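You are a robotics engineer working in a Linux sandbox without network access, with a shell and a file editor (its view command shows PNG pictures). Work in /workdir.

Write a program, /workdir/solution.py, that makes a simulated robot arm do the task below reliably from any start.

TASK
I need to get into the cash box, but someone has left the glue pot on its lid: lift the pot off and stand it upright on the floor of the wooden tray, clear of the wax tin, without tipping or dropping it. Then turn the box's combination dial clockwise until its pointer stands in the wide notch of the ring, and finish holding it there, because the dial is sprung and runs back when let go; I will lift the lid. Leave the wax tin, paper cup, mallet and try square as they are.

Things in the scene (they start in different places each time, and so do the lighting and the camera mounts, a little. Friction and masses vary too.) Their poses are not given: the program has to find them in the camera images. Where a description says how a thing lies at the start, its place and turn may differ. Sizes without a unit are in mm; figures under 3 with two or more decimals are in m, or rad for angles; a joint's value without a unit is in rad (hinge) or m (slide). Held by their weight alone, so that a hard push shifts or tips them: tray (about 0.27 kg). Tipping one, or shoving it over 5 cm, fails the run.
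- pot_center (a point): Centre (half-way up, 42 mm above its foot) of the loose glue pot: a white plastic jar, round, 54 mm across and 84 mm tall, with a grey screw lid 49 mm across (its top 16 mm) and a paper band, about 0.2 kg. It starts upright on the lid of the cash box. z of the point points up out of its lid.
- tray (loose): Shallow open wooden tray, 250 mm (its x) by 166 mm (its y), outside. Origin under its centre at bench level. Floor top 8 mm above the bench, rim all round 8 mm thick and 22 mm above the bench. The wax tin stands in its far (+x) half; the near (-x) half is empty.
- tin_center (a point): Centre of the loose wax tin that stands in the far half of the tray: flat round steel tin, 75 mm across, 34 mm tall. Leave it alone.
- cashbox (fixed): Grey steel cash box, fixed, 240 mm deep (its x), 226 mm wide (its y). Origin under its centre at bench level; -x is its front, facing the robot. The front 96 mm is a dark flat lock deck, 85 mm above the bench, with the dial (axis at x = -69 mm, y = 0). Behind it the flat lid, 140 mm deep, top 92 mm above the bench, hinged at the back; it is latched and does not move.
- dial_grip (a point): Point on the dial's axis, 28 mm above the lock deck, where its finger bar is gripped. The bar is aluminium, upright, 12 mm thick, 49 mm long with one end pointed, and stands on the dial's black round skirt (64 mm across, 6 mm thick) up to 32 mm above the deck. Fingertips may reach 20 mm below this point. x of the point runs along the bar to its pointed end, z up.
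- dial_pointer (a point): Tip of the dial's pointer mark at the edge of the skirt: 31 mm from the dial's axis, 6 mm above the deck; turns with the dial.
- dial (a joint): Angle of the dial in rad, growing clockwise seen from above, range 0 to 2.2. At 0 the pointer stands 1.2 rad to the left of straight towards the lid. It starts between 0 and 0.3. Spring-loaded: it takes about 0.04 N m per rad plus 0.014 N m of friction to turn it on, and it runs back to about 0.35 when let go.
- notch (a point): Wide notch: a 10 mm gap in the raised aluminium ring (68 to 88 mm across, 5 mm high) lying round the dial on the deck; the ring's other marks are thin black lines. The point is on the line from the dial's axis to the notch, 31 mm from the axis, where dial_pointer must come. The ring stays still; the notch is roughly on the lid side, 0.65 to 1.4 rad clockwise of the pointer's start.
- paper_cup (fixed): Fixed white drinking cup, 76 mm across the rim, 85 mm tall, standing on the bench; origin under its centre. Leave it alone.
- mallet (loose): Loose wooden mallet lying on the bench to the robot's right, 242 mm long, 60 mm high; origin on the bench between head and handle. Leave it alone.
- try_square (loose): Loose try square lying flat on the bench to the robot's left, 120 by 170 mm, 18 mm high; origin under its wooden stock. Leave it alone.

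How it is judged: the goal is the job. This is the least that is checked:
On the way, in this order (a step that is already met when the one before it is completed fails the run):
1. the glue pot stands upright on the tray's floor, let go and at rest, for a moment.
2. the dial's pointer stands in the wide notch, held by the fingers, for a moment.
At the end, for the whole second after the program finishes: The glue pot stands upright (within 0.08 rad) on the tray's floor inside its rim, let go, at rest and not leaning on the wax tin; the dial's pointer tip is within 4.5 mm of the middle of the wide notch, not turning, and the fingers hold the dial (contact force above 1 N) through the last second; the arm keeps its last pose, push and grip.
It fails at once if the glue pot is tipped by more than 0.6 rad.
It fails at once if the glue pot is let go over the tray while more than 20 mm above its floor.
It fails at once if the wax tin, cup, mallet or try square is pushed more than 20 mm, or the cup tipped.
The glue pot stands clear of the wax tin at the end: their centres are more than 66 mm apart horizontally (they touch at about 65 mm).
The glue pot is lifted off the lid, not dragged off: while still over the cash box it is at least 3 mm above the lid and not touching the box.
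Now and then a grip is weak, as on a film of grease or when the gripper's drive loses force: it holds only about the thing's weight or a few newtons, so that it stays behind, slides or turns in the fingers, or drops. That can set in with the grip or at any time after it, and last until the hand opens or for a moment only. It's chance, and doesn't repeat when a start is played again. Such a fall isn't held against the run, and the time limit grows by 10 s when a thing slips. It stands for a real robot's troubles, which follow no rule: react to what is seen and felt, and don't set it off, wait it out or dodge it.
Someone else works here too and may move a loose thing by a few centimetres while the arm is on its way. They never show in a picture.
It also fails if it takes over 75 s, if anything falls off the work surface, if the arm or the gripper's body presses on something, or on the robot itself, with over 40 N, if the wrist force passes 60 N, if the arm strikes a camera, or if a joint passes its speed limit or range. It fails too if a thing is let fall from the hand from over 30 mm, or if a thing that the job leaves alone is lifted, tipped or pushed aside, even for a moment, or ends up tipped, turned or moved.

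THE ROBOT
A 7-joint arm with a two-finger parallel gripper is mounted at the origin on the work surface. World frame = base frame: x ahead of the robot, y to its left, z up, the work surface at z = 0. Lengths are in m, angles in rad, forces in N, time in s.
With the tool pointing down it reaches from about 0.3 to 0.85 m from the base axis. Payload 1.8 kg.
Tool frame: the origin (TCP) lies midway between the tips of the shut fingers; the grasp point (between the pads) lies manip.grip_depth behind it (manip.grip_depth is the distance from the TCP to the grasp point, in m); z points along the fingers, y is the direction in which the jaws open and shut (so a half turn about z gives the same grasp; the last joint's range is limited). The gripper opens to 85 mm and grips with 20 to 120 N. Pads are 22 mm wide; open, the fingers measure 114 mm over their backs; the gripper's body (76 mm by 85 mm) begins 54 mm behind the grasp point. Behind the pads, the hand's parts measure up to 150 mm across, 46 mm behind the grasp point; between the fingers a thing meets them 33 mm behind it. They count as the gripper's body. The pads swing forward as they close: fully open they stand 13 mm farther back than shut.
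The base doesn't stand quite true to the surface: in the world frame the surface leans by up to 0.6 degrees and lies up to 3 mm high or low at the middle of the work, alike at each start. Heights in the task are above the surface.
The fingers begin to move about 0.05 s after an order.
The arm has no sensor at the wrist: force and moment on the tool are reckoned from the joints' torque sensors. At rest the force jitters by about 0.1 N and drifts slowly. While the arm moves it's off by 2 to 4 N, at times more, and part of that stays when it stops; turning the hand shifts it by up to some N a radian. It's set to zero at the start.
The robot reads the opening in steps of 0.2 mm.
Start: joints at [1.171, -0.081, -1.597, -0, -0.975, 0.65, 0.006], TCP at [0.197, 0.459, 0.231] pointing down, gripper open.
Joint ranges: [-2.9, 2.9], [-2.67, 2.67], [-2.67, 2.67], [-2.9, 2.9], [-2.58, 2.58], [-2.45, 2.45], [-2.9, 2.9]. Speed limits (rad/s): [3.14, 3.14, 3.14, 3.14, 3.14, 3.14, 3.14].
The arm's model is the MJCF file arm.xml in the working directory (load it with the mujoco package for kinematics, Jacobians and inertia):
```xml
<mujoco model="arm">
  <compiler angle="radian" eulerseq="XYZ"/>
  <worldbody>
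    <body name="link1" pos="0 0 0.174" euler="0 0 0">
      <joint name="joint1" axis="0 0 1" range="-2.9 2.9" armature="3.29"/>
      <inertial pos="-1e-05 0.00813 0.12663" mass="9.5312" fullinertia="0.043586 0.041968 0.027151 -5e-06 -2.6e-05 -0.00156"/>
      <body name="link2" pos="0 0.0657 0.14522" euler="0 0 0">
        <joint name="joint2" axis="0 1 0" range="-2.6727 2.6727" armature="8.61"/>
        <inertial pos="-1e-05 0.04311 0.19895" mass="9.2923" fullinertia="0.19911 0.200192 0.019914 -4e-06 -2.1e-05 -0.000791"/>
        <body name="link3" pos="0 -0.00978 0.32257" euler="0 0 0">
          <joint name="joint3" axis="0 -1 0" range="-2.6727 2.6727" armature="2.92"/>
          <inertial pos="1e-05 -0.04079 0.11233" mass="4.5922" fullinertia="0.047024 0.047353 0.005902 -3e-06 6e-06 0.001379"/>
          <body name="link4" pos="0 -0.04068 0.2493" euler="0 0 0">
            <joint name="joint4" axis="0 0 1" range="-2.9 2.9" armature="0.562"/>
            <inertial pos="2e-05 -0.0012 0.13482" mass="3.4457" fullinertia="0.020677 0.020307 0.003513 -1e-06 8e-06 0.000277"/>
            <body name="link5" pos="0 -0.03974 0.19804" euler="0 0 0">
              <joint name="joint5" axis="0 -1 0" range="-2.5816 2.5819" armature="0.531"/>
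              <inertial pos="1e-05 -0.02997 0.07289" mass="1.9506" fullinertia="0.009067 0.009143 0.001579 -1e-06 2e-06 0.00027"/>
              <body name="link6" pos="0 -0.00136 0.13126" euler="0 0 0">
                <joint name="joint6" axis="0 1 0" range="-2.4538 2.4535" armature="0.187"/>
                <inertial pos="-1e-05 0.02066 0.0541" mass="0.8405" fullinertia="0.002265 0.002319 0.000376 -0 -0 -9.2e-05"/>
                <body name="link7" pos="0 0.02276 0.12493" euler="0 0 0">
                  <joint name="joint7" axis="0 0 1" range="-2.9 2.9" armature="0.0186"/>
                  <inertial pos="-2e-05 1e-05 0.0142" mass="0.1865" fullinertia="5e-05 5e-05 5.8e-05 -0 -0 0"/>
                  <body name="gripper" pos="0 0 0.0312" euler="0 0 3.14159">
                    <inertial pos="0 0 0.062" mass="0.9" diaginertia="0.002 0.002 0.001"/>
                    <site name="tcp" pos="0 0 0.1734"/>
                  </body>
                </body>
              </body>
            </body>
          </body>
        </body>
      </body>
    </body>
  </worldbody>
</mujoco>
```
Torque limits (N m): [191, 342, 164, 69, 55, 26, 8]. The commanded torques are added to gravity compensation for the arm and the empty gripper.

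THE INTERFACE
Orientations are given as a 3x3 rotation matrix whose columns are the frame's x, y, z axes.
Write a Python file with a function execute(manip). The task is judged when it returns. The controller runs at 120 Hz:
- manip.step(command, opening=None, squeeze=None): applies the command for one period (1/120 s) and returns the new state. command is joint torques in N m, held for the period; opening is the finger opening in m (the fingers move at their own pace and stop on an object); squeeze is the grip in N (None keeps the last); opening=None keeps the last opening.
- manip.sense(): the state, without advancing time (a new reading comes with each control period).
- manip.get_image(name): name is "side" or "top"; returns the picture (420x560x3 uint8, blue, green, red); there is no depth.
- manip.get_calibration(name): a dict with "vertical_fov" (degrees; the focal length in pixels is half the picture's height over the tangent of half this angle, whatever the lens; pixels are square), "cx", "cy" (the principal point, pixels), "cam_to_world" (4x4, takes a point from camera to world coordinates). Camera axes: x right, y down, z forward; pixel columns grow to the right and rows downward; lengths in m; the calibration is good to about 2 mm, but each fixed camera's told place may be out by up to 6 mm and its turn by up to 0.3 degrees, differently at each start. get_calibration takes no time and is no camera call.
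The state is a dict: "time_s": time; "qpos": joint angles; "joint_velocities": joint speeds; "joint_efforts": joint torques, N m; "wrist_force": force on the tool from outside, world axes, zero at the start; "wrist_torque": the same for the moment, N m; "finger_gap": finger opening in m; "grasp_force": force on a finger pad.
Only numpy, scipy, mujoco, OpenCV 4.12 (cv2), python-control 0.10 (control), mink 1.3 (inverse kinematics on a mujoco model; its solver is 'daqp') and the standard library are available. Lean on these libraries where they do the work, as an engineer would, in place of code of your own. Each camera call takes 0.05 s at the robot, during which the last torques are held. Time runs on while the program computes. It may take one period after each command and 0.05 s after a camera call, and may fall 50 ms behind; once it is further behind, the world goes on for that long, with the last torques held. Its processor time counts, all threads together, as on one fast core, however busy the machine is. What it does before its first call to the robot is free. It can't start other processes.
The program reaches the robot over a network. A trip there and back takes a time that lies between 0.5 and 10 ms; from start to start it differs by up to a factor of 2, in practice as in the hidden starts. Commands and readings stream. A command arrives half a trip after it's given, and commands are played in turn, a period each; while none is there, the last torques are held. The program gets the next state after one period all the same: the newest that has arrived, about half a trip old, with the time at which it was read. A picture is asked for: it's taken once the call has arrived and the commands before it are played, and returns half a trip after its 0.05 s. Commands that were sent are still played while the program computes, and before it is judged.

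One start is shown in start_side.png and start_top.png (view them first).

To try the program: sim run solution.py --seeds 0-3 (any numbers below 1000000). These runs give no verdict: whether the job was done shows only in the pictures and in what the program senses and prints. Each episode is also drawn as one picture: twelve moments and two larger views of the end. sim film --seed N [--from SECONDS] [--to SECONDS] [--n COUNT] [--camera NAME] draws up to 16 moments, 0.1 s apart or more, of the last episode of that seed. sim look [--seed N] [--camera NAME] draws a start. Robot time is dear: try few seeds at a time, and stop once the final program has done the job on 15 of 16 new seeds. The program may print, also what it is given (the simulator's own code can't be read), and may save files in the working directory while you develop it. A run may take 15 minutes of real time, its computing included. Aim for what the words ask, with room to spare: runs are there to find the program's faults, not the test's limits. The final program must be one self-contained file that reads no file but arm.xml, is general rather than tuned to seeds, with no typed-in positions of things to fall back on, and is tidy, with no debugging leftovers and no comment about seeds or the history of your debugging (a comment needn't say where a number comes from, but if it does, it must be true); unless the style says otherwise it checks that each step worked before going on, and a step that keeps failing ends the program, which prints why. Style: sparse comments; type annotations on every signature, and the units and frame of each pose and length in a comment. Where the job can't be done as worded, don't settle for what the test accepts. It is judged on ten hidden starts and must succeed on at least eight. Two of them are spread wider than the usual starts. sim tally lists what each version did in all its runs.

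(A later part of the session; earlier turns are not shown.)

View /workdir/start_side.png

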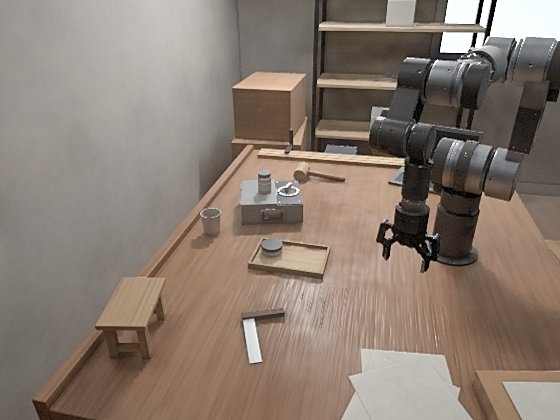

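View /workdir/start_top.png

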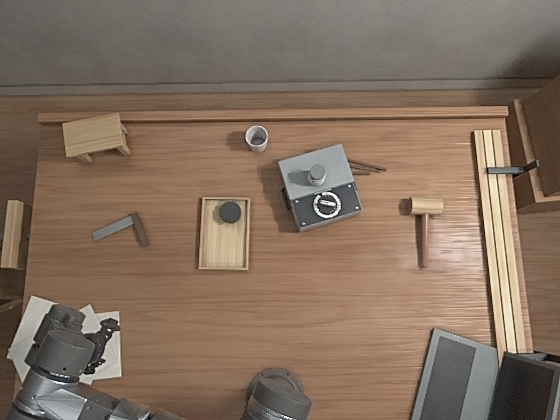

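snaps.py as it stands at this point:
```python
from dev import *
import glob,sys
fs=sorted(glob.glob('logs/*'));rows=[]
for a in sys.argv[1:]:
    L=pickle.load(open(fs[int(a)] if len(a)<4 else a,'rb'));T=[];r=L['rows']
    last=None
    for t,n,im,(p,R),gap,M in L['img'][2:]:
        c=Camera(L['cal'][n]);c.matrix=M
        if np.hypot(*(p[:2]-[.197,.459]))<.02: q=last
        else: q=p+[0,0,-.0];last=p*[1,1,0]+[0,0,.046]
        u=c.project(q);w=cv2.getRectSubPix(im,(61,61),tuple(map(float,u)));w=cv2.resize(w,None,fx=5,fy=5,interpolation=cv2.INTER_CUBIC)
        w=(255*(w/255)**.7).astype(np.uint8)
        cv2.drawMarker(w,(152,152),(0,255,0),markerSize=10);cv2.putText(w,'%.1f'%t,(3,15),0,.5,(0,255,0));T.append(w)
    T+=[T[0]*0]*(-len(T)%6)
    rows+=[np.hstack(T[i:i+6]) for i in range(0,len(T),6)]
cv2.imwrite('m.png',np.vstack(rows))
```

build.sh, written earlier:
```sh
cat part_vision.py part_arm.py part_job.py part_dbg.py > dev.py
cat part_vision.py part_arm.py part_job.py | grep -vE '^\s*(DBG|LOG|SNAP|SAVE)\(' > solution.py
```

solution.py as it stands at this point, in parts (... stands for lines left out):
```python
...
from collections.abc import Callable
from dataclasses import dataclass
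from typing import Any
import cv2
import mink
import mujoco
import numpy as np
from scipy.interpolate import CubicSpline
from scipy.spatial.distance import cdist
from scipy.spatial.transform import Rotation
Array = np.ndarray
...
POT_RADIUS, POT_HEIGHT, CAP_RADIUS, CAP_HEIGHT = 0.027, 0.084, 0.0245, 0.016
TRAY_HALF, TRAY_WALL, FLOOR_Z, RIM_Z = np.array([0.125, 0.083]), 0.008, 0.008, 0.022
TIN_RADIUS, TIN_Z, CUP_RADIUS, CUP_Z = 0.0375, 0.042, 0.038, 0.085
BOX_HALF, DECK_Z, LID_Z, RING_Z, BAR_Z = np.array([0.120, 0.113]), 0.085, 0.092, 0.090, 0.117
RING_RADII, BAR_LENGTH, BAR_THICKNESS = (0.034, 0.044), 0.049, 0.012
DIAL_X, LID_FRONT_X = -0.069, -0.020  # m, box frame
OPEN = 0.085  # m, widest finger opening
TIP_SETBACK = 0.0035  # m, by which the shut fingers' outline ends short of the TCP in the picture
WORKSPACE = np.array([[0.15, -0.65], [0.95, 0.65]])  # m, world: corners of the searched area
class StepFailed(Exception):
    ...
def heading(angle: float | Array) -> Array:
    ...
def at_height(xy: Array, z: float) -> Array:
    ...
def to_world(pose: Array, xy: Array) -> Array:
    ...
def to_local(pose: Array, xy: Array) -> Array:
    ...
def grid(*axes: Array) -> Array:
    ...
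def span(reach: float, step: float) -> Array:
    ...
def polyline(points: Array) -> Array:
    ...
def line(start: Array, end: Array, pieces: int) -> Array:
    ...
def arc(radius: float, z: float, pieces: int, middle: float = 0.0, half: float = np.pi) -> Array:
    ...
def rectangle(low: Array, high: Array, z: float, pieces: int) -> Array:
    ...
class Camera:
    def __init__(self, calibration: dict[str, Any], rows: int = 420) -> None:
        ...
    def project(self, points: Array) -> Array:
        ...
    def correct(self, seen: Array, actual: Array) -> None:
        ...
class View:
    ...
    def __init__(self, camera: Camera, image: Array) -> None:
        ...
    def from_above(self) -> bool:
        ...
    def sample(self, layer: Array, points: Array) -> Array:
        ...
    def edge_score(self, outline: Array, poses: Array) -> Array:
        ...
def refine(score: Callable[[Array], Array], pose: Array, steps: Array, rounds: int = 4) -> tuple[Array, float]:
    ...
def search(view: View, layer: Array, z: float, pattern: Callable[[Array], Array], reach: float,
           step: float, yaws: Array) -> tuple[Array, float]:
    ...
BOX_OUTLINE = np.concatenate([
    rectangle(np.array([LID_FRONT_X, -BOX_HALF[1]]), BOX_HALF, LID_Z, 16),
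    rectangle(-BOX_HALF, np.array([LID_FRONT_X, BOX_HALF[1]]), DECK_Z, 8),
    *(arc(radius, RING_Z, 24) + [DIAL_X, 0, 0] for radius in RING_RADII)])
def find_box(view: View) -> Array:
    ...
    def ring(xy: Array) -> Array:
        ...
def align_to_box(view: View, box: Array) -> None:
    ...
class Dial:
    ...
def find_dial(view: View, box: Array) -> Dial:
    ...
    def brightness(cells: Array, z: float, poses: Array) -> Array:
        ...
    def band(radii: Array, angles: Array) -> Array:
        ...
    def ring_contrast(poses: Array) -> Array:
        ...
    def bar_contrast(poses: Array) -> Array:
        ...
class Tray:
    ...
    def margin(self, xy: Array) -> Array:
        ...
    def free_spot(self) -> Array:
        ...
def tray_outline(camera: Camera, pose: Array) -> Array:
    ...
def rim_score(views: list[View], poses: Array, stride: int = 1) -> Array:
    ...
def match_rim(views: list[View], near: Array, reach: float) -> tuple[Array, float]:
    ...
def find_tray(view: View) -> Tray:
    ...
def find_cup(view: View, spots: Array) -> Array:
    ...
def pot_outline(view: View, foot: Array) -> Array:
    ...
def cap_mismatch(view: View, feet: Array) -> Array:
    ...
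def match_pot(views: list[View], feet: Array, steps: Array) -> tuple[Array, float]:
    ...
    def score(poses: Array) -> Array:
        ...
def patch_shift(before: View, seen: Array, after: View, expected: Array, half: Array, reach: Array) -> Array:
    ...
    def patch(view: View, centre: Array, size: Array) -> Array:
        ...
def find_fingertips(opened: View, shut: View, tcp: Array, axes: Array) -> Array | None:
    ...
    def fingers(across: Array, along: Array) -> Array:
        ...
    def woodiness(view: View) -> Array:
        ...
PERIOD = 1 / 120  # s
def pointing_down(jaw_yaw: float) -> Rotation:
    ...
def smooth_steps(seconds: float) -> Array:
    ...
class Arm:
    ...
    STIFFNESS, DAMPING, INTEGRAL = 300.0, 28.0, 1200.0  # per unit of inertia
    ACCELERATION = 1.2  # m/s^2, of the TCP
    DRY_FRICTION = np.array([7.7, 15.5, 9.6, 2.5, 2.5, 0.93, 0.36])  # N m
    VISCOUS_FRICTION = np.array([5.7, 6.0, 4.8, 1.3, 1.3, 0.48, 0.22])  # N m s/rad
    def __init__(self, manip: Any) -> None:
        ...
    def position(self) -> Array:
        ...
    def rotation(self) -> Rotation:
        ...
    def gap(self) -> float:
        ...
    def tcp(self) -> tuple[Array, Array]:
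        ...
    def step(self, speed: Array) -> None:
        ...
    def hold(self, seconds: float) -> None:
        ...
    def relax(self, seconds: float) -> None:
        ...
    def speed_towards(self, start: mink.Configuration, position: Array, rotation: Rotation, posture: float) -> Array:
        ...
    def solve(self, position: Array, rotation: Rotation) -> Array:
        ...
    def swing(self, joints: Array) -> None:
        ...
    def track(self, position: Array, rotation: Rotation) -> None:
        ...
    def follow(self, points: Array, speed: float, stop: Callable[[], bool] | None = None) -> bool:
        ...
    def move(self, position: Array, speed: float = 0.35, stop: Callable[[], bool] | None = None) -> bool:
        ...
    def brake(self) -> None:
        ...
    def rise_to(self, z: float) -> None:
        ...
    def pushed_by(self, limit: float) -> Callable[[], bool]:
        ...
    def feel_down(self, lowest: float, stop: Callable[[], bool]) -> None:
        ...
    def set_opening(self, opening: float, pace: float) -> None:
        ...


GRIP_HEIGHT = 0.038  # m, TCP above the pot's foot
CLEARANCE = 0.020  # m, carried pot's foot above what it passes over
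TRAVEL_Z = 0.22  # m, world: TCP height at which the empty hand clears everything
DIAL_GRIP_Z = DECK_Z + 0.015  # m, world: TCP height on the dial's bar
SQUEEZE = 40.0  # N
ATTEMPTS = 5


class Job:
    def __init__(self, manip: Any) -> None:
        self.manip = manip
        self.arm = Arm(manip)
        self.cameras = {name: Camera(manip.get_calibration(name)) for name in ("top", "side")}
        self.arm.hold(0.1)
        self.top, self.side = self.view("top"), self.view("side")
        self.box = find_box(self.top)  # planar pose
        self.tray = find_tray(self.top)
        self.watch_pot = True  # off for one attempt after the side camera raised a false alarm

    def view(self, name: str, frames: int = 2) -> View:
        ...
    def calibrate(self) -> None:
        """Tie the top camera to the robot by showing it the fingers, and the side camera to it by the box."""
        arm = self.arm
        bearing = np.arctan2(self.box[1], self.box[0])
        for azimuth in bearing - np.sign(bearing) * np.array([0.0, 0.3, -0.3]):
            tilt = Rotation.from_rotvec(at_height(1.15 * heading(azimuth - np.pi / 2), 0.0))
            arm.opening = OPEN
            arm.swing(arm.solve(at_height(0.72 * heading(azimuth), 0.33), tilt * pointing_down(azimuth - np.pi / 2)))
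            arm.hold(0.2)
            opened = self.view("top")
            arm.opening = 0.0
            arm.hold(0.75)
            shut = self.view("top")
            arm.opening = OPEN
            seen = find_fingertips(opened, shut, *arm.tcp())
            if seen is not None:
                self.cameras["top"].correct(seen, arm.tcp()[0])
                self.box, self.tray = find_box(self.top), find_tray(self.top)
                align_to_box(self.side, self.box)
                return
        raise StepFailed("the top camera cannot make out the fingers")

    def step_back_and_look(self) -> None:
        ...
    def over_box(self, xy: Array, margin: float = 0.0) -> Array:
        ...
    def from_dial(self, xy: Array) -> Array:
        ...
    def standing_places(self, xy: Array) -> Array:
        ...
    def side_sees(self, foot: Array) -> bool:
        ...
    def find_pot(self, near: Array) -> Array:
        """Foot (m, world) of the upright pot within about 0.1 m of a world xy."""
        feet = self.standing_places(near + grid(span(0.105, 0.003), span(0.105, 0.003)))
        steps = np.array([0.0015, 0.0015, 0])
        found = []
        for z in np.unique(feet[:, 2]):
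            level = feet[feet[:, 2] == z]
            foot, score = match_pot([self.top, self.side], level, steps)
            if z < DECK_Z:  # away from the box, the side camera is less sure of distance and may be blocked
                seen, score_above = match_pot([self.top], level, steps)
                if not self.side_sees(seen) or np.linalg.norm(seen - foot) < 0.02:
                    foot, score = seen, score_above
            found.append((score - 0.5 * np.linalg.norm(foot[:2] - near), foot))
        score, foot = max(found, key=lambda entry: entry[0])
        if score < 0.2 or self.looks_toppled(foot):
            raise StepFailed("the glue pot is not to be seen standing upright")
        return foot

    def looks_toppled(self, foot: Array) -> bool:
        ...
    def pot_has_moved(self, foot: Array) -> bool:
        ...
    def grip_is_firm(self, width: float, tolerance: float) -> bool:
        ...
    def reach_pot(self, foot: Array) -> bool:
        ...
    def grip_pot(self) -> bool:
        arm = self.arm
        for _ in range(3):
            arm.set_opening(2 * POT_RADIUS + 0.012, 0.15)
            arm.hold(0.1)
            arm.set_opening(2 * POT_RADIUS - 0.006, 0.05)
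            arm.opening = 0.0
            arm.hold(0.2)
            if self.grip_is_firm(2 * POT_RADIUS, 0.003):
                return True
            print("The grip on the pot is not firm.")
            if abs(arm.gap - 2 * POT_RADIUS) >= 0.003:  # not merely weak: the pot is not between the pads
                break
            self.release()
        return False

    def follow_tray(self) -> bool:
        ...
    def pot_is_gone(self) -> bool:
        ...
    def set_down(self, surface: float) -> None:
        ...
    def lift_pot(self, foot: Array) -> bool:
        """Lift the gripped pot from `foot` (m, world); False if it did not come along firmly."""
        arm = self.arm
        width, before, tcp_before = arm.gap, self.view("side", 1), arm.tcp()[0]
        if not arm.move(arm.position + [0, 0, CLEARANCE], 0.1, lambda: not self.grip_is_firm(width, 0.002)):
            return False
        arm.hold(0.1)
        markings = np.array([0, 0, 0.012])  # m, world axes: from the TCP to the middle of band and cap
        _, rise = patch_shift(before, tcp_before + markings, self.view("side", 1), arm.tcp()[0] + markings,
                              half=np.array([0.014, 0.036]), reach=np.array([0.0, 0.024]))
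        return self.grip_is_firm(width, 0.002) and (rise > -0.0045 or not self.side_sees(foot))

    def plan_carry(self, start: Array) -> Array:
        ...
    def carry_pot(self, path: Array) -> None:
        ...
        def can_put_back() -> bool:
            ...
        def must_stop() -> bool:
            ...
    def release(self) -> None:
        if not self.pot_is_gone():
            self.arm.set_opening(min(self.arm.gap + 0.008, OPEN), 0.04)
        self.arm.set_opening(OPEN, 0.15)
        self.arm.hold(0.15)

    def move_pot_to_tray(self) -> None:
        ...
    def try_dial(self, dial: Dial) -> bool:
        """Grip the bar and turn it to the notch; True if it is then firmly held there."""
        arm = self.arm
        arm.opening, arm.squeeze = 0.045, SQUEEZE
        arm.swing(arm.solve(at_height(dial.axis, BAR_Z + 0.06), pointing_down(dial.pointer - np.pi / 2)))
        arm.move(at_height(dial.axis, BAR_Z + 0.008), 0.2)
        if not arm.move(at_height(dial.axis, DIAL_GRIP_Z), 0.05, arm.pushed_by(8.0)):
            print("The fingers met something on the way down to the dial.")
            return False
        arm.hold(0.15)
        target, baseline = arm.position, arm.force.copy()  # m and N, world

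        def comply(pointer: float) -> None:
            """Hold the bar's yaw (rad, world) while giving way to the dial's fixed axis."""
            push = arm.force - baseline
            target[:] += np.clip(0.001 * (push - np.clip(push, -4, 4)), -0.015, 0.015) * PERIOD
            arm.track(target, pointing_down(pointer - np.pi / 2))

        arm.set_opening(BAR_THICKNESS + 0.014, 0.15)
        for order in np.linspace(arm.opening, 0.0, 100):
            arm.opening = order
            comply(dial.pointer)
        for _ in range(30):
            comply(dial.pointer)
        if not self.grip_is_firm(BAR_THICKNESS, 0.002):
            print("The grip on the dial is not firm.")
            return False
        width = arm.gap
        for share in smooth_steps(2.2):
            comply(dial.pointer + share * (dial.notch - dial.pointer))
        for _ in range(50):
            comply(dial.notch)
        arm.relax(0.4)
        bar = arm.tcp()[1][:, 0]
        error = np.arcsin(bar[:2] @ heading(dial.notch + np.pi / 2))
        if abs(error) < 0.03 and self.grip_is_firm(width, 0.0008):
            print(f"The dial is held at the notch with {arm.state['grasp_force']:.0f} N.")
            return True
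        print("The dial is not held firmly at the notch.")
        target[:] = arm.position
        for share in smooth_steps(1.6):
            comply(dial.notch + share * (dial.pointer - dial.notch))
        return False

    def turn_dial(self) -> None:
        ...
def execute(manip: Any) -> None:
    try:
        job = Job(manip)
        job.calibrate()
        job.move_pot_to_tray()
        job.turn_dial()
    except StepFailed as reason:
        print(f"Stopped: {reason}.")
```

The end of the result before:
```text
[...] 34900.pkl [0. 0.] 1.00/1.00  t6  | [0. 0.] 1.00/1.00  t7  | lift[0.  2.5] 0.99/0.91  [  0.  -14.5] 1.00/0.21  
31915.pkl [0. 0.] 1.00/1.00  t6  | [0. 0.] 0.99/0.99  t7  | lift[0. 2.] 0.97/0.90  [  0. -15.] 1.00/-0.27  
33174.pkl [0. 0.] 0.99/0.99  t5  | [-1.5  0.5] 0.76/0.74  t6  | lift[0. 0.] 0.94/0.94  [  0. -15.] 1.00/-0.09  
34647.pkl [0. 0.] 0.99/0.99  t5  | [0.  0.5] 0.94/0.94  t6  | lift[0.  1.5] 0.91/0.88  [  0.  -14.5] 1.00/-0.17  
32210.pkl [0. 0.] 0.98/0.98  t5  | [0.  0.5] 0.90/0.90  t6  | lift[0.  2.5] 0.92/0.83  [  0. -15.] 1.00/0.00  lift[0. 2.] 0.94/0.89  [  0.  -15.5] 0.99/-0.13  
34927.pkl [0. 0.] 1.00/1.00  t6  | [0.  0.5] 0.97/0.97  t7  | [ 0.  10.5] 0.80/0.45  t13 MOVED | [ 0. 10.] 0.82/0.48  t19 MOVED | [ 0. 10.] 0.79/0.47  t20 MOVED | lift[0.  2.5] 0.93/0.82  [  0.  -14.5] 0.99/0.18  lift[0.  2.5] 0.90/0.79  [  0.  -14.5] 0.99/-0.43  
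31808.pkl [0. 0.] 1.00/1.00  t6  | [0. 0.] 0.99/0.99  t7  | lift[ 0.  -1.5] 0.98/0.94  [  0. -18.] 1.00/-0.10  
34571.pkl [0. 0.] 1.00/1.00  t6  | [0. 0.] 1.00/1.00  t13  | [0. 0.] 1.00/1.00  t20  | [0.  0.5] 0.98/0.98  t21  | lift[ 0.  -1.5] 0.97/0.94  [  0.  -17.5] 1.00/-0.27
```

```bash
cd /workdir; awk 'length>120' solution.py; grep -nE "DBG|SNAP|LOG|SAVE|seed" solution.py; sim run solution.py --seeds 200-207 | grep -v drawn
```

```text
seed 200: ran (24.81 s, 0.35 s of it while the program computed)
  peaks (forces smoothed over 0.04 s; joint_speed as a share of its limit): {'wrist_N': 19.82, 'joint_speed': 0.65}
  printed:
    The pot stands in the tray, 43 mm clear of rim and tin.
    The dial is held at the notch with 39 N.
seed 201: ran (25.8 s, 0.37 s of it while the program computed)
  peaks (forces smoothed over 0.04 s; joint_speed as a share of its limit): {'wrist_N': 20.73, 'joint_speed': 0.63}
  printed:
    The pot stands in the tray, 42 mm clear of rim and tin.
    The dial is held at the notch with 40 N.
seed 202: ran (24.8 s, 0.39 s of it while the program computed)
  peaks (forces smoothed over 0.04 s; joint_speed as a share of its limit): {'wrist_N': 19.81, 'joint_speed': 0.65}
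  printed:
    The pot stands in the tray, 43 mm clear of rim and tin.
    The dial is held at the notch with 40 N.
seed 203: ran (26.63 s, 0.36 s of it while the program computed)
  peaks (forces smoothed over 0.04 s; joint_speed as a share of its limit): {'wrist_N': 24.19, 'joint_speed': 0.63}
  printed:
    The pot stands in the tray, 40 mm clear of rim and tin.
    The dial is held at the notch with 40 N.
seed 204: ran (24.82 s, 0.37 s of it while the program computed)
  peaks (forces smoothed over 0.04 s; joint_speed as a share of its limit): {'wrist_N': 20.22, 'joint_speed': 0.65}
  printed:
    The pot stands in the tray, 40 mm clear of rim and tin.
    The dial is held at the notch with 40 N.
seed 205: ran (26.09 s, 0.38 s of it while the program computed)
  peaks (forces smoothed over 0.04 s; joint_speed as a share of its limit): {'wrist_N': 21.27, 'joint_speed': 0.63}
  printed:
    The pot stands in the tray, 42 mm clear of rim and tin.
    The dial is held at the notch with 40 N.
seed 206: ran (34.53 s, 0.47 s of it while the program computed)
  peaks (forces smoothed over 0.04 s; joint_speed as a share of its limit): {'wrist_N': 24.58, 'joint_speed': 0.63}
  printed:
    The pot slipped as it was lifted.
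    The pot stands in the tray, 42 mm clear of rim and tin.
    The dial is held at the notch with 39 N.
seed 207: ran (57.23 s, 0.57 s of it while the program computed)
  peaks (forces smoothed over 0.04 s; joint_speed as a share of its limit): {'wrist_N': 5.85, 'joint_speed': 0.41}
  printed:
    The pot slipped as it was lifted.
    The pot slipped as it was lifted.
    The pot slipped as it was lifted.
    The pot slipped as it was lifted.
    The pot slipped as it was lifted.
    Stopped: the glue pot could not be stood in the tray.
8 run
```

```bash
cd /workdir; mv logs/* old/; sed 's/^ATTEMPTS = 5/ATTEMPTS = 1/; s/^        job.turn_dial()/        pass/' dev.py > inj.py; sim run inj.py --seeds 206-207 | grep -vE "box 0|tray 0"; python snaps.py 0 1
```

View /workdir/m.png

```text
seed 206: ran (18.1 s, 0.3 s of it while the program computed)
  peaks (forces smoothed over 0.04 s; joint_speed as a share of its limit): {'wrist_N': 4.39, 'joint_speed': 0.63}
  printed:
    [3.72] fingers 0.7579 -4.0 0.0
    [3.72] align 0.5418 [-2.5   4.75]
    [3.72] pot (-0.74, array([ 0.7863, -0.295 ,  0.    ])) (0.03, array([ 0.576 , -0.1086,  0.085 ])) (0.44, array([ 0.6648, -0.1694,  0.092 ]))
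    [3.72] upright? 0.927 0.6047
    [3.72] plan [[ 0.6952 -0.0174]] 9 False 1.0
    [6.32] shift [0. 0.] 0.9989 0.9989
    [7.24] shift [0. 0.] 0.9941 0.9941
    [8.06] grasp 0.0527 42.2888
    [8.68] shift [ 0. -1.] 0.9779 0.949
    [11.45] follow 0.3689 0.3741 [-0.0015  0.0088  0.    ]
    [13.40] touch -0.1899 [0.5491 0.2205 0.0458]
    [16.75] pot (-0.65, array([0.6445, 0.1209, 0.    ])) (0.43, array([0.5462, 0.2184, 0.008 ]))
    [16.75] upright? 0.8122 0.6272
    [16.75] placed [-3.    -1.875] 0.0418
    The pot stands in the tray, 42 mm clear of rim and tin.
    logs/1799219438_32629.pkl
seed 207: ran (15.37 s, 0.26 s of it while the program computed)
  peaks (forces smoothed over 0.04 s; joint_speed as a share of its limit): {'wrist_N': 4.57, 'joint_speed': 0.41}
  printed:
    [3.96] fingers 0.8007 0.0 -0.5
    [3.96] align 0.4787 [12.5 -5.5]
    [3.96] pot (-0.68, array([ 0.7141, -0.406 ,  0.    ])) (0.06, array([ 0.5393, -0.1982,  0.085 ])) (0.31, array([ 0.6241, -0.3501,  0.092 ]))
    [3.96] upright? 0.9386 0.3331
    [3.96] plan [[ 0.517  -0.2851]] 5 False 0.4316
    [6.78] shift [0. 0.] 0.9736 0.9736
    [7.69] shift [0.5 0. ] 0.8289 0.8286
    [8.51] grasp 0.0523 42.7024
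    [9.12] shift [ 0. -5.] 0.8171 0.5558
    The pot slipped as it was lifted.
    [10.16] touch 1.6479 [ 0.6244 -0.3488  0.1316]
    [14.01] pot (-0.67, array([ 0.7148, -0.4052,  0.    ])) (0.09, array([ 0.5195, -0.3591,  0.085 ])) (0.34, array([ 0.6222, -0.3501,  0.092 ]))
    [14.01] upright? 0.9348 0.3347
    [14.01] placed [-1.875  0.   ] -0.5864
    Stopped: the glue pot could not be stood in the tray.
    logs/1799219434_34468.pkl
seed 206 drawn, picture: /workdir/pics/film_56_206.png
seed 207 drawn, picture: /workdir/pics/film_56_207.png
2 run
```

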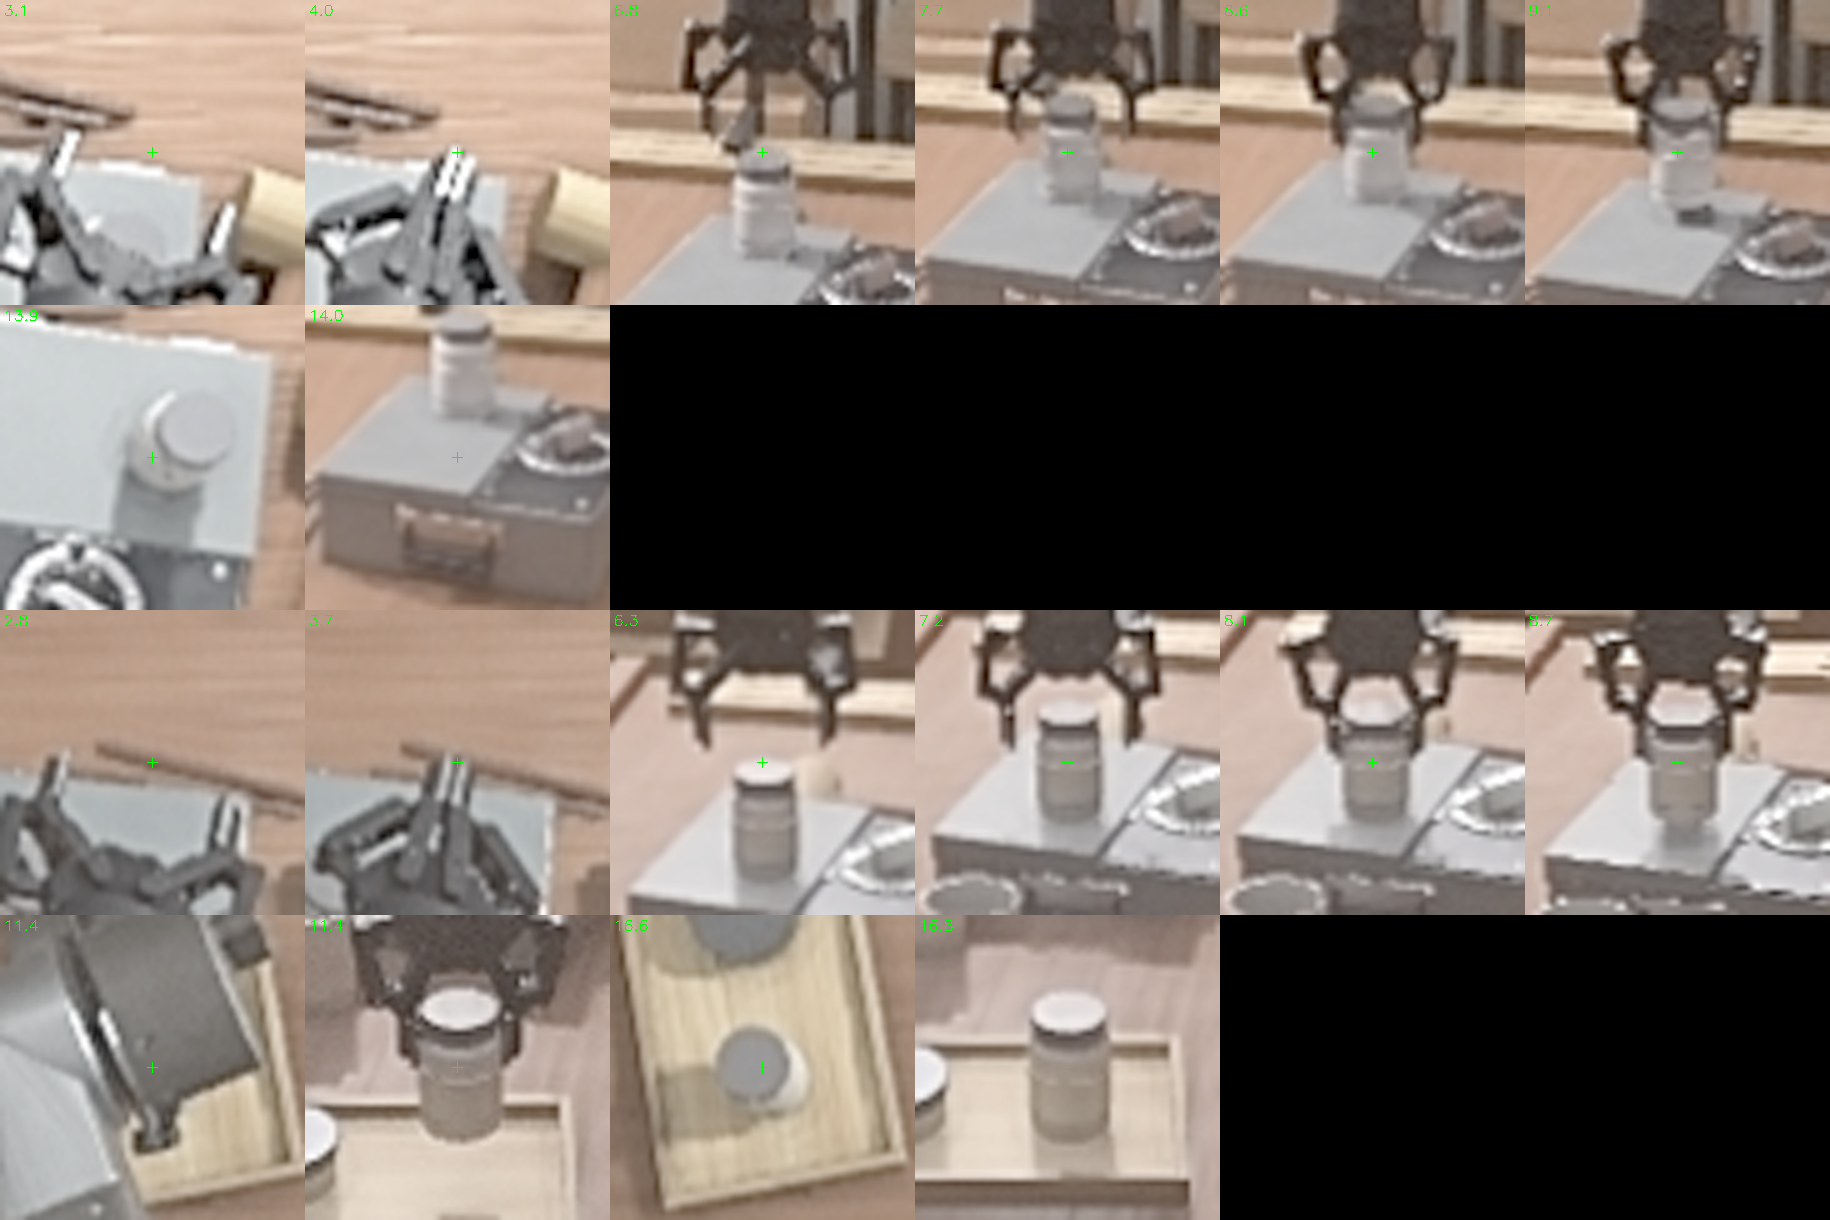

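```bash
cd /workdir; python - <<'E'
def rep(s,a,b):
    assert a in s,a
    return s.replace(a,b)
s=open('part_job.py').read()
s=rep(s,'''        return self.grip_is_firm(width, 0.002) and (rise > -0.0045 or not self.side_sees(foot))
''','''        if self.side_sees(foot) and -rise > self.sag_limit:
            self.sag_limit = 0.6 * CLEARANCE  # a pixel spans some 4 mm, so a small sag may have been misread
            return False
        return self.grip_is_firm(width, 0.002)
''')
s=rep(s,"        arm.hold(0.1)\n        markings","        arm.hold(0.15)\n        markings")
s=rep(s,"        self.watch_pot = True ","        self.sag_limit = 0.007  # m, how far the pot may seem to slide in the fingers as it is lifted\n        self.watch_pot = True ")
s=rep(s,'''        for azimuth in bearing''','''        radius = np.clip(np.hypot(*self.box[:2]) + 0.13, 0.72, 0.82)  # m from the base: bare bench behind the fingers
        for azimuth in bearing''')
s=rep(s,"at_height(0.72 * heading(azimuth), 0.33)","at_height(radius * heading(azimuth), 0.33)")
s=rep(s,"if score < 0.2 or self.looks","if score < 0.18 or self.looks")
open('part_job.py','w').write(s)
E
sh build.sh; awk 'length>120' solution.py; mv logs/* old/; sim run dev.py --seeds 206-207 | grep -vE "box 0|tray 0|drawn"
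```

```text
seed 206: ran (25.91 s, 0.35 s of it while the program computed)
  peaks (forces smoothed over 0.04 s; joint_speed as a share of its limit): {'wrist_N': 24.61, 'joint_speed': 0.63}
  printed:
    [3.73] fingers 0.938 -3.0 -4.0
    [3.73] align 0.5419 [-6.125  5.   ]
    [3.73] pot (-0.72, array([ 0.7866, -0.3079,  0.    ])) (0.03, array([ 0.5796, -0.1084,  0.085 ])) (0.44, array([ 0.6685, -0.1695,  0.092 ]))
    [3.73] upright? 0.9253 0.6057
    [3.73] plan [[ 0.6962 -0.0115]] 10 False 1.0
    [6.06] shift [0. 0.] 0.9989 0.9989
    [6.98] shift [0. 0.] 0.9923 0.9923
    [7.80] grasp 0.0527 42.1827
    [8.47] shift [ 0.  -1.5] 0.9756 0.9397
    [11.24] follow 0.3538 0.3613 [-0.0025  0.0098 -0.0075]
    [13.19] touch -0.2371 [0.5532 0.2204 0.0458]
    [16.53] pot (-0.67, array([0.6481, 0.122 , 0.    ])) (0.51, array([0.5532, 0.2206, 0.008 ]))
    [16.53] upright? 0.8169 0.6367
    [16.53] placed [0.    0.375] 0.0432
    The pot stands in the tray, 43 mm clear of rim and tin.
    [16.53] dial 0.6313 0.7031 notch 0.21 ptr 1.01 turn 0.8 [-0.25  -1.375]
    [21.59] bar 0.011 39.8999 [-0.0889  1.2264] [-4.1696  6.1278  6.3098]
    [24.61] turned 0.0005 0.011 39.0295 [-0.5784  2.0626] 0.1012 [-3.3867  2.5391 -4.1226]
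    The dial is held at the notch with 39 N.
    logs/1799219489_32629.pkl
seed 207: ran (28.58 s, 0.36 s of it while the program computed)
  peaks (forces smoothed over 0.04 s; joint_speed as a share of its limit): {'wrist_N': 24.85, 'joint_speed': 0.63}
  printed:
    [3.96] fingers 0.9366 0.5 -4.5
    [3.96] align 0.4783 [ 9.25 -5.75]
    [3.96] pot (-0.67, array([ 0.7175, -0.4065,  0.    ])) (0.05, array([ 0.5398, -0.1976,  0.085 ])) (0.31, array([ 0.6275, -0.351 ,  0.092 ]))
    [3.96] upright? 0.9398 0.3337
    [3.96] plan [[ 0.52  -0.286]] 2 False 1.0
    [6.54] shift [0. 0.] 0.9586 0.9586
    [7.46] shift [0. 0.] 0.8079 0.8079
    [8.28] grasp 0.0523 42.7817
    [8.94] shift [ 0.  -4.5] 0.8604 0.5605
    [13.38] follow 0.48 0.4807 [-0.0008  0.001   0.0025]
    [15.40] touch -1.5356 [0.467  0.3035 0.0445]
    [18.96] pot (-0.76, array([0.4156, 0.4065, 0.    ])) (0.46, array([0.4644, 0.3052, 0.008 ]))
    [18.96] upright? 0.8524 0.4845
    [18.96] placed [-2.625  1.875] 0.0439
    The pot stands in the tray, 44 mm clear of rim and tin.
    [18.96] dial 0.7006 0.6885 notch 0.07 ptr 1.155 turn 1.085 [-0.875  1.   ]
    [24.27] bar 0.011 39.7407 [ 0. -0.] [-0.8772  0.7304  1.806 ]
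    [27.28] turned 0.0021 0.011 39.897 [ 0. -0.] 0.1 [-3.2331  2.039   1.1511]
    The dial is held at the notch with 40 N.
    logs/1799219492_34468.pkl
2 run
```

```bash
cd /workdir; sim run solution.py --seeds 300-307 | grep -v drawn | grep -v printed:
```

```text
seed 300: ran (25.24 s, 0.38 s of it while the program computed)
  peaks (forces smoothed over 0.04 s; joint_speed as a share of its limit): {'wrist_N': 21.2, 'joint_speed': 0.63}
    The pot stands in the tray, 43 mm clear of rim and tin.
    The dial is held at the notch with 40 N.
seed 301: ran (24.4 s, 0.38 s of it while the program computed)
  peaks (forces smoothed over 0.04 s; joint_speed as a share of its limit): {'wrist_N': 18.96, 'joint_speed': 0.63}
    The pot stands in the tray, 41 mm clear of rim and tin.
    The dial is held at the notch with 39 N.
seed 302: ran (24.77 s, 0.37 s of it while the program computed)
  peaks (forces smoothed over 0.04 s; joint_speed as a share of its limit): {'wrist_N': 24.29, 'joint_speed': 0.64}
    The pot stands in the tray, 37 mm clear of rim and tin.
    The dial is held at the notch with 39 N.
seed 303: ran (26.37 s, 0.38 s of it while the program computed)
  peaks (forces smoothed over 0.04 s; joint_speed as a share of its limit): {'wrist_N': 22.7, 'joint_speed': 0.54}
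    The pot stands in the tray, 45 mm clear of rim and tin.
    The dial is held at the notch with 40 N.
seed 304: ran (26.42 s, 0.34 s of it while the program computed)
  peaks (forces smoothed over 0.04 s; joint_speed as a share of its limit): {'wrist_N': 20.77, 'joint_speed': 0.63}
    The pot stands in the tray, 37 mm clear of rim and tin.
    The dial is held at the notch with 39 N.
seed 305: ran (24.05 s, 0.35 s of it while the program computed)
  peaks (forces smoothed over 0.04 s; joint_speed as a share of its limit): {'wrist_N': 19.83, 'joint_speed': 0.64}
    The pot stands in the tray, 46 mm clear of rim and tin.
    The dial is held at the notch with 40 N.
seed 306: ran (25.07 s, 0.38 s of it while the program computed)
  peaks (forces smoothed over 0.04 s; joint_speed as a share of its limit): {'wrist_N': 19.22, 'joint_speed': 0.64}
    The pot stands in the tray, 38 mm clear of rim and tin.
    The dial is held at the notch with 39 N.
seed 307: ran (24.56 s, 0.35 s of it while the program computed)
  peaks (forces smoothed over 0.04 s; joint_speed as a share of its limit): {'wrist_N': 22.54, 'joint_speed': 0.64}
    The pot stands in the tray, 46 mm clear of rim and tin.
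    The dial is held at the notch with 40 N.
8 run
```

```bash
cd /workdir; sim run solution.py --seeds 308-315 | grep -v drawn | grep -v printed:; python - <<'E'
import cv2,glob,numpy as np,os
T=[]
for s in range(300,316):
    im=cv2.imread(max(glob.glob(f'pics/film_*_{s}.png'),key=os.path.getmtime))
    t=np.hstack([cv2.resize(im[810:1010,170:490],None,fx=1.2,fy=1.2,interpolation=2),cv2.resize((255*(im[820:1000,830:1040]/255)**.75).astype(np.uint8),(280,240),interpolation=2)])
    cv2.putText(t,str(s),(3,16),0,.6,(0,255,0),2);T.append(t)
T+=[T[0]*0]*2
cv2.imwrite('m.png',np.vstack([np.hstack(T[i:i+3]) for i in range(0,18,3)]))
E
sim tally
```

View /workdir/m.png

```text
seed 308: ran (25.01 s, 0.38 s of it while the program computed)
  peaks (forces smoothed over 0.04 s; joint_speed as a share of its limit): {'wrist_N': 20.37, 'joint_speed': 0.64}
    The pot stands in the tray, 39 mm clear of rim and tin.
    The dial is held at the notch with 40 N.
seed 309: ran (28.48 s, 0.36 s of it while the program computed)
  peaks (forces smoothed over 0.04 s; joint_speed as a share of its limit): {'wrist_N': 21.3, 'joint_speed': 0.63}
    The pot stands in the tray, 41 mm clear of rim and tin.
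    The dial is held at the notch with 40 N.
seed 310: ran (26.21 s, 0.38 s of it while the program computed)
  peaks (forces smoothed over 0.04 s; joint_speed as a share of its limit): {'wrist_N': 21.02, 'joint_speed': 0.63}
    The pot stands in the tray, 40 mm clear of rim and tin.
    The dial is held at the notch with 40 N.
seed 311: ran (25.35 s, 0.38 s of it while the program computed)
  peaks (forces smoothed over 0.04 s; joint_speed as a share of its limit): {'wrist_N': 19.71, 'joint_speed': 0.65}
    The pot stands in the tray, 45 mm clear of rim and tin.
    The dial is held at the notch with 39 N.
seed 312: ran (24.3 s, 0.33 s of it while the program computed)
  peaks (forces smoothed over 0.04 s; joint_speed as a share of its limit): {'wrist_N': 20.36, 'joint_speed': 0.64}
    The pot stands in the tray, 40 mm clear of rim and tin.
    The dial is held at the notch with 40 N.
seed 313: ran (24.72 s, 0.38 s of it while the program computed)
  peaks (forces smoothed over 0.04 s; joint_speed as a share of its limit): {'wrist_N': 19.43, 'joint_speed': 0.63}
    The pot stands in the tray, 44 mm clear of rim and tin.
    The dial is held at the notch with 39 N.
seed 314: ran (24.49 s, 0.33 s of it while the program computed)
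  peaks (forces smoothed over 0.04 s; joint_speed as a share of its limit): {'wrist_N': 18.92, 'joint_speed': 0.64}
    The pot stands in the tray, 43 mm clear of rim and tin.
    The dial is held at the notch with 40 N.
seed 315: ran (24.33 s, 0.33 s of it while the program computed)
  peaks (forces smoothed over 0.04 s; joint_speed as a share of its limit): {'wrist_N': 20.14, 'joint_speed': 0.63}
    The pot stands in the tray, 44 mm clear of rim and tin.
    The dial is held at the notch with 40 N.
8 run
versions 1-2: 16 runs
version 3, t.py: 2 runs, on seeds 0-1; peak wrist force 2 N, highest fall 0 mm, largest shift of a thing to be left alone 0 mm
version 4, dev.py: 2 runs, on seeds 0-1; peak wrist force 28 N, highest fall 0 mm, largest shift of a thing to be left alone 0 mm
version 5, dev.py: 6 runs, on seeds 2-7; peak wrist force 35 N, highest fall 0 mm, largest shift of a thing to be left alone 0 mm
version 6, dev.py: 6 runs, on seeds 8-13; peak wrist force 23 N, highest fall 0 mm, largest shift of a thing to be left alone 0 mm
version 7, inj.py: 2 runs, on seeds 5-6; peak wrist force 12 N, highest fall 90 mm, largest shift of a thing to be left alone 0 mm
version 8, inj.py: 2 runs, on seeds 5-6; peak wrist force 22 N, highest fall 0 mm, largest shift of a thing to be left alone 0 mm
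version 9, solution.py: 8 runs, on seeds 100-107; peak wrist force 25 N, highest fall 0 mm, largest shift of a thing to be left alone 0 mm
version 10, inj.py: 2 runs, on seeds 104-105; peak wrist force 21 N, highest fall 0 mm, largest shift of a thing to be left alone 0 mm
version 11, solution.py: 8 runs, on seeds 200-207; peak wrist force 25 N, highest fall 0 mm, largest shift of a thing to be left alone 0 mm
version 12, inj.py: 2 runs, on seeds 206-207; peak wrist force 5 N, highest fall 0 mm, largest shift of a thing to be left alone 0 mm
version 13, dev.py: 2 runs, on seeds 206-207; peak wrist force 25 N, highest fall 0 mm, largest shift of a thing to be left alone 0 mm
version 14, solution.py as it stands: 16 runs, on seeds 300-315; peak wrist force 24 N, highest fall 0 mm, largest shift of a thing to be left alone 0 mm
```

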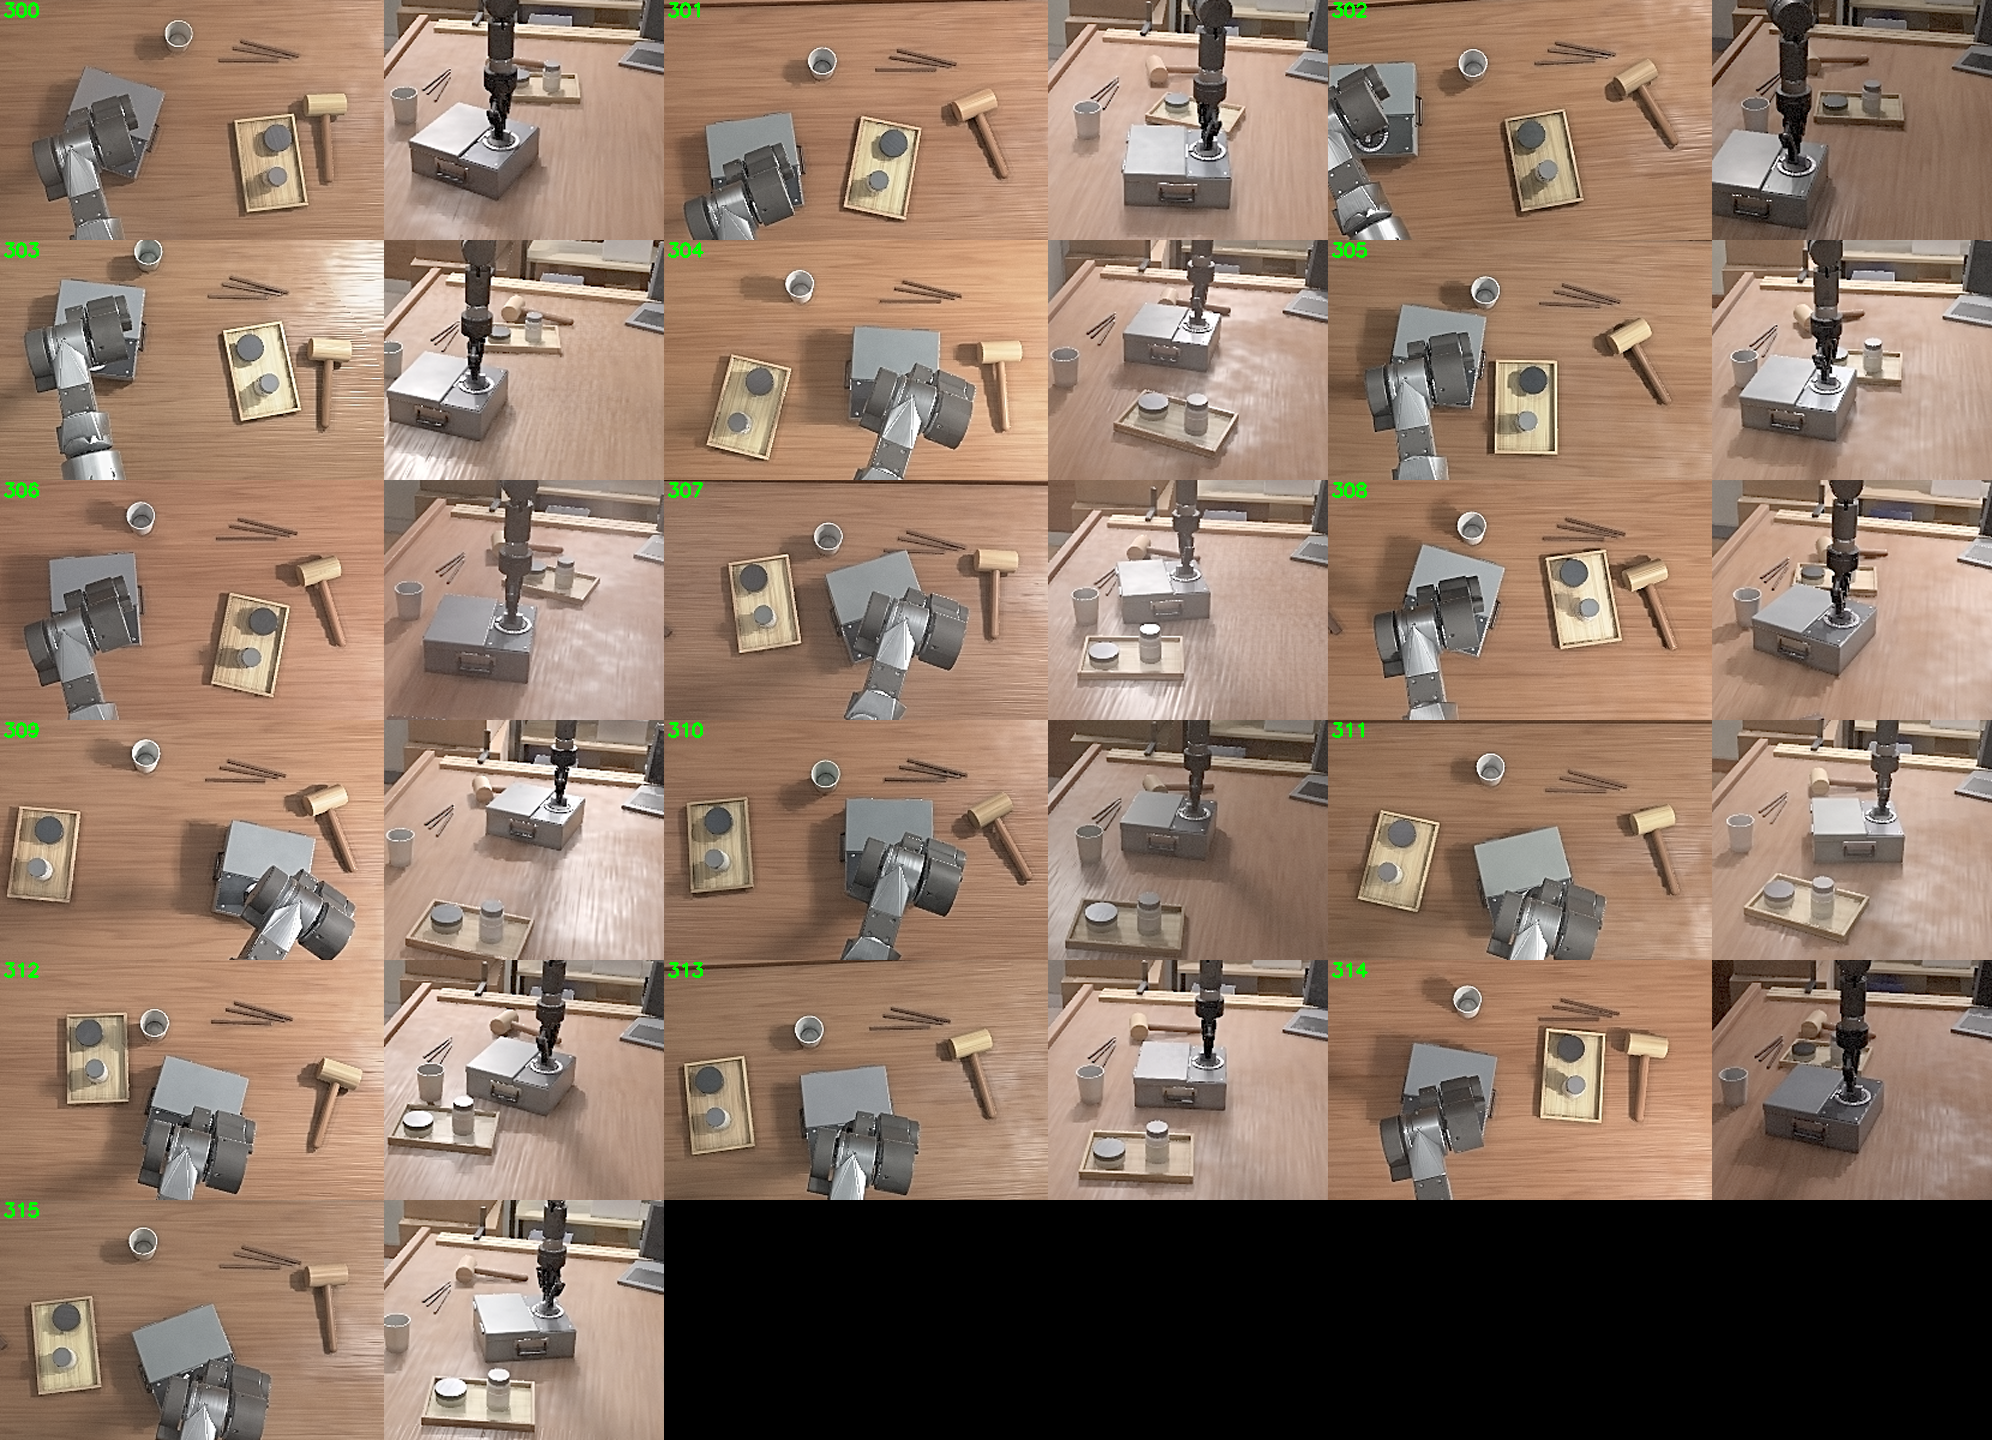

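```bash
cd /workdir; python - <<'E'
import ast,re
s=open('solution.py').read();t=ast.parse(s)
print('unannotated',[f.name for f in ast.walk(t) if isinstance(f,ast.FunctionDef) and (f.returns is None or any(a.annotation is None and a.arg!='self' for a in f.args.args))])
print('unused',[f.name for f in ast.walk(t) if isinstance(f,ast.FunctionDef) and len(re.findall(r'\b'+f.name+r'\b',s))<2])
print(len(s.splitlines()),re.findall(r'DBG|SNAP|pickle|seed|open\(',s))
E
mkdir -p scratch; mv data old drops logs part_*.py an*.py v?.py t.py t2.py dev.py inj.py probe.py fake.py fr.py fz.py im.py pl.py mont.py snaps.py build.sh m*.png z.png scratch/; rm -rf __pycache__; ls
```

```text
unannotated []
unused ['execute']
863 []
arm.xml
pics
scratch
solution.py
start_side.png
start_top.png
```

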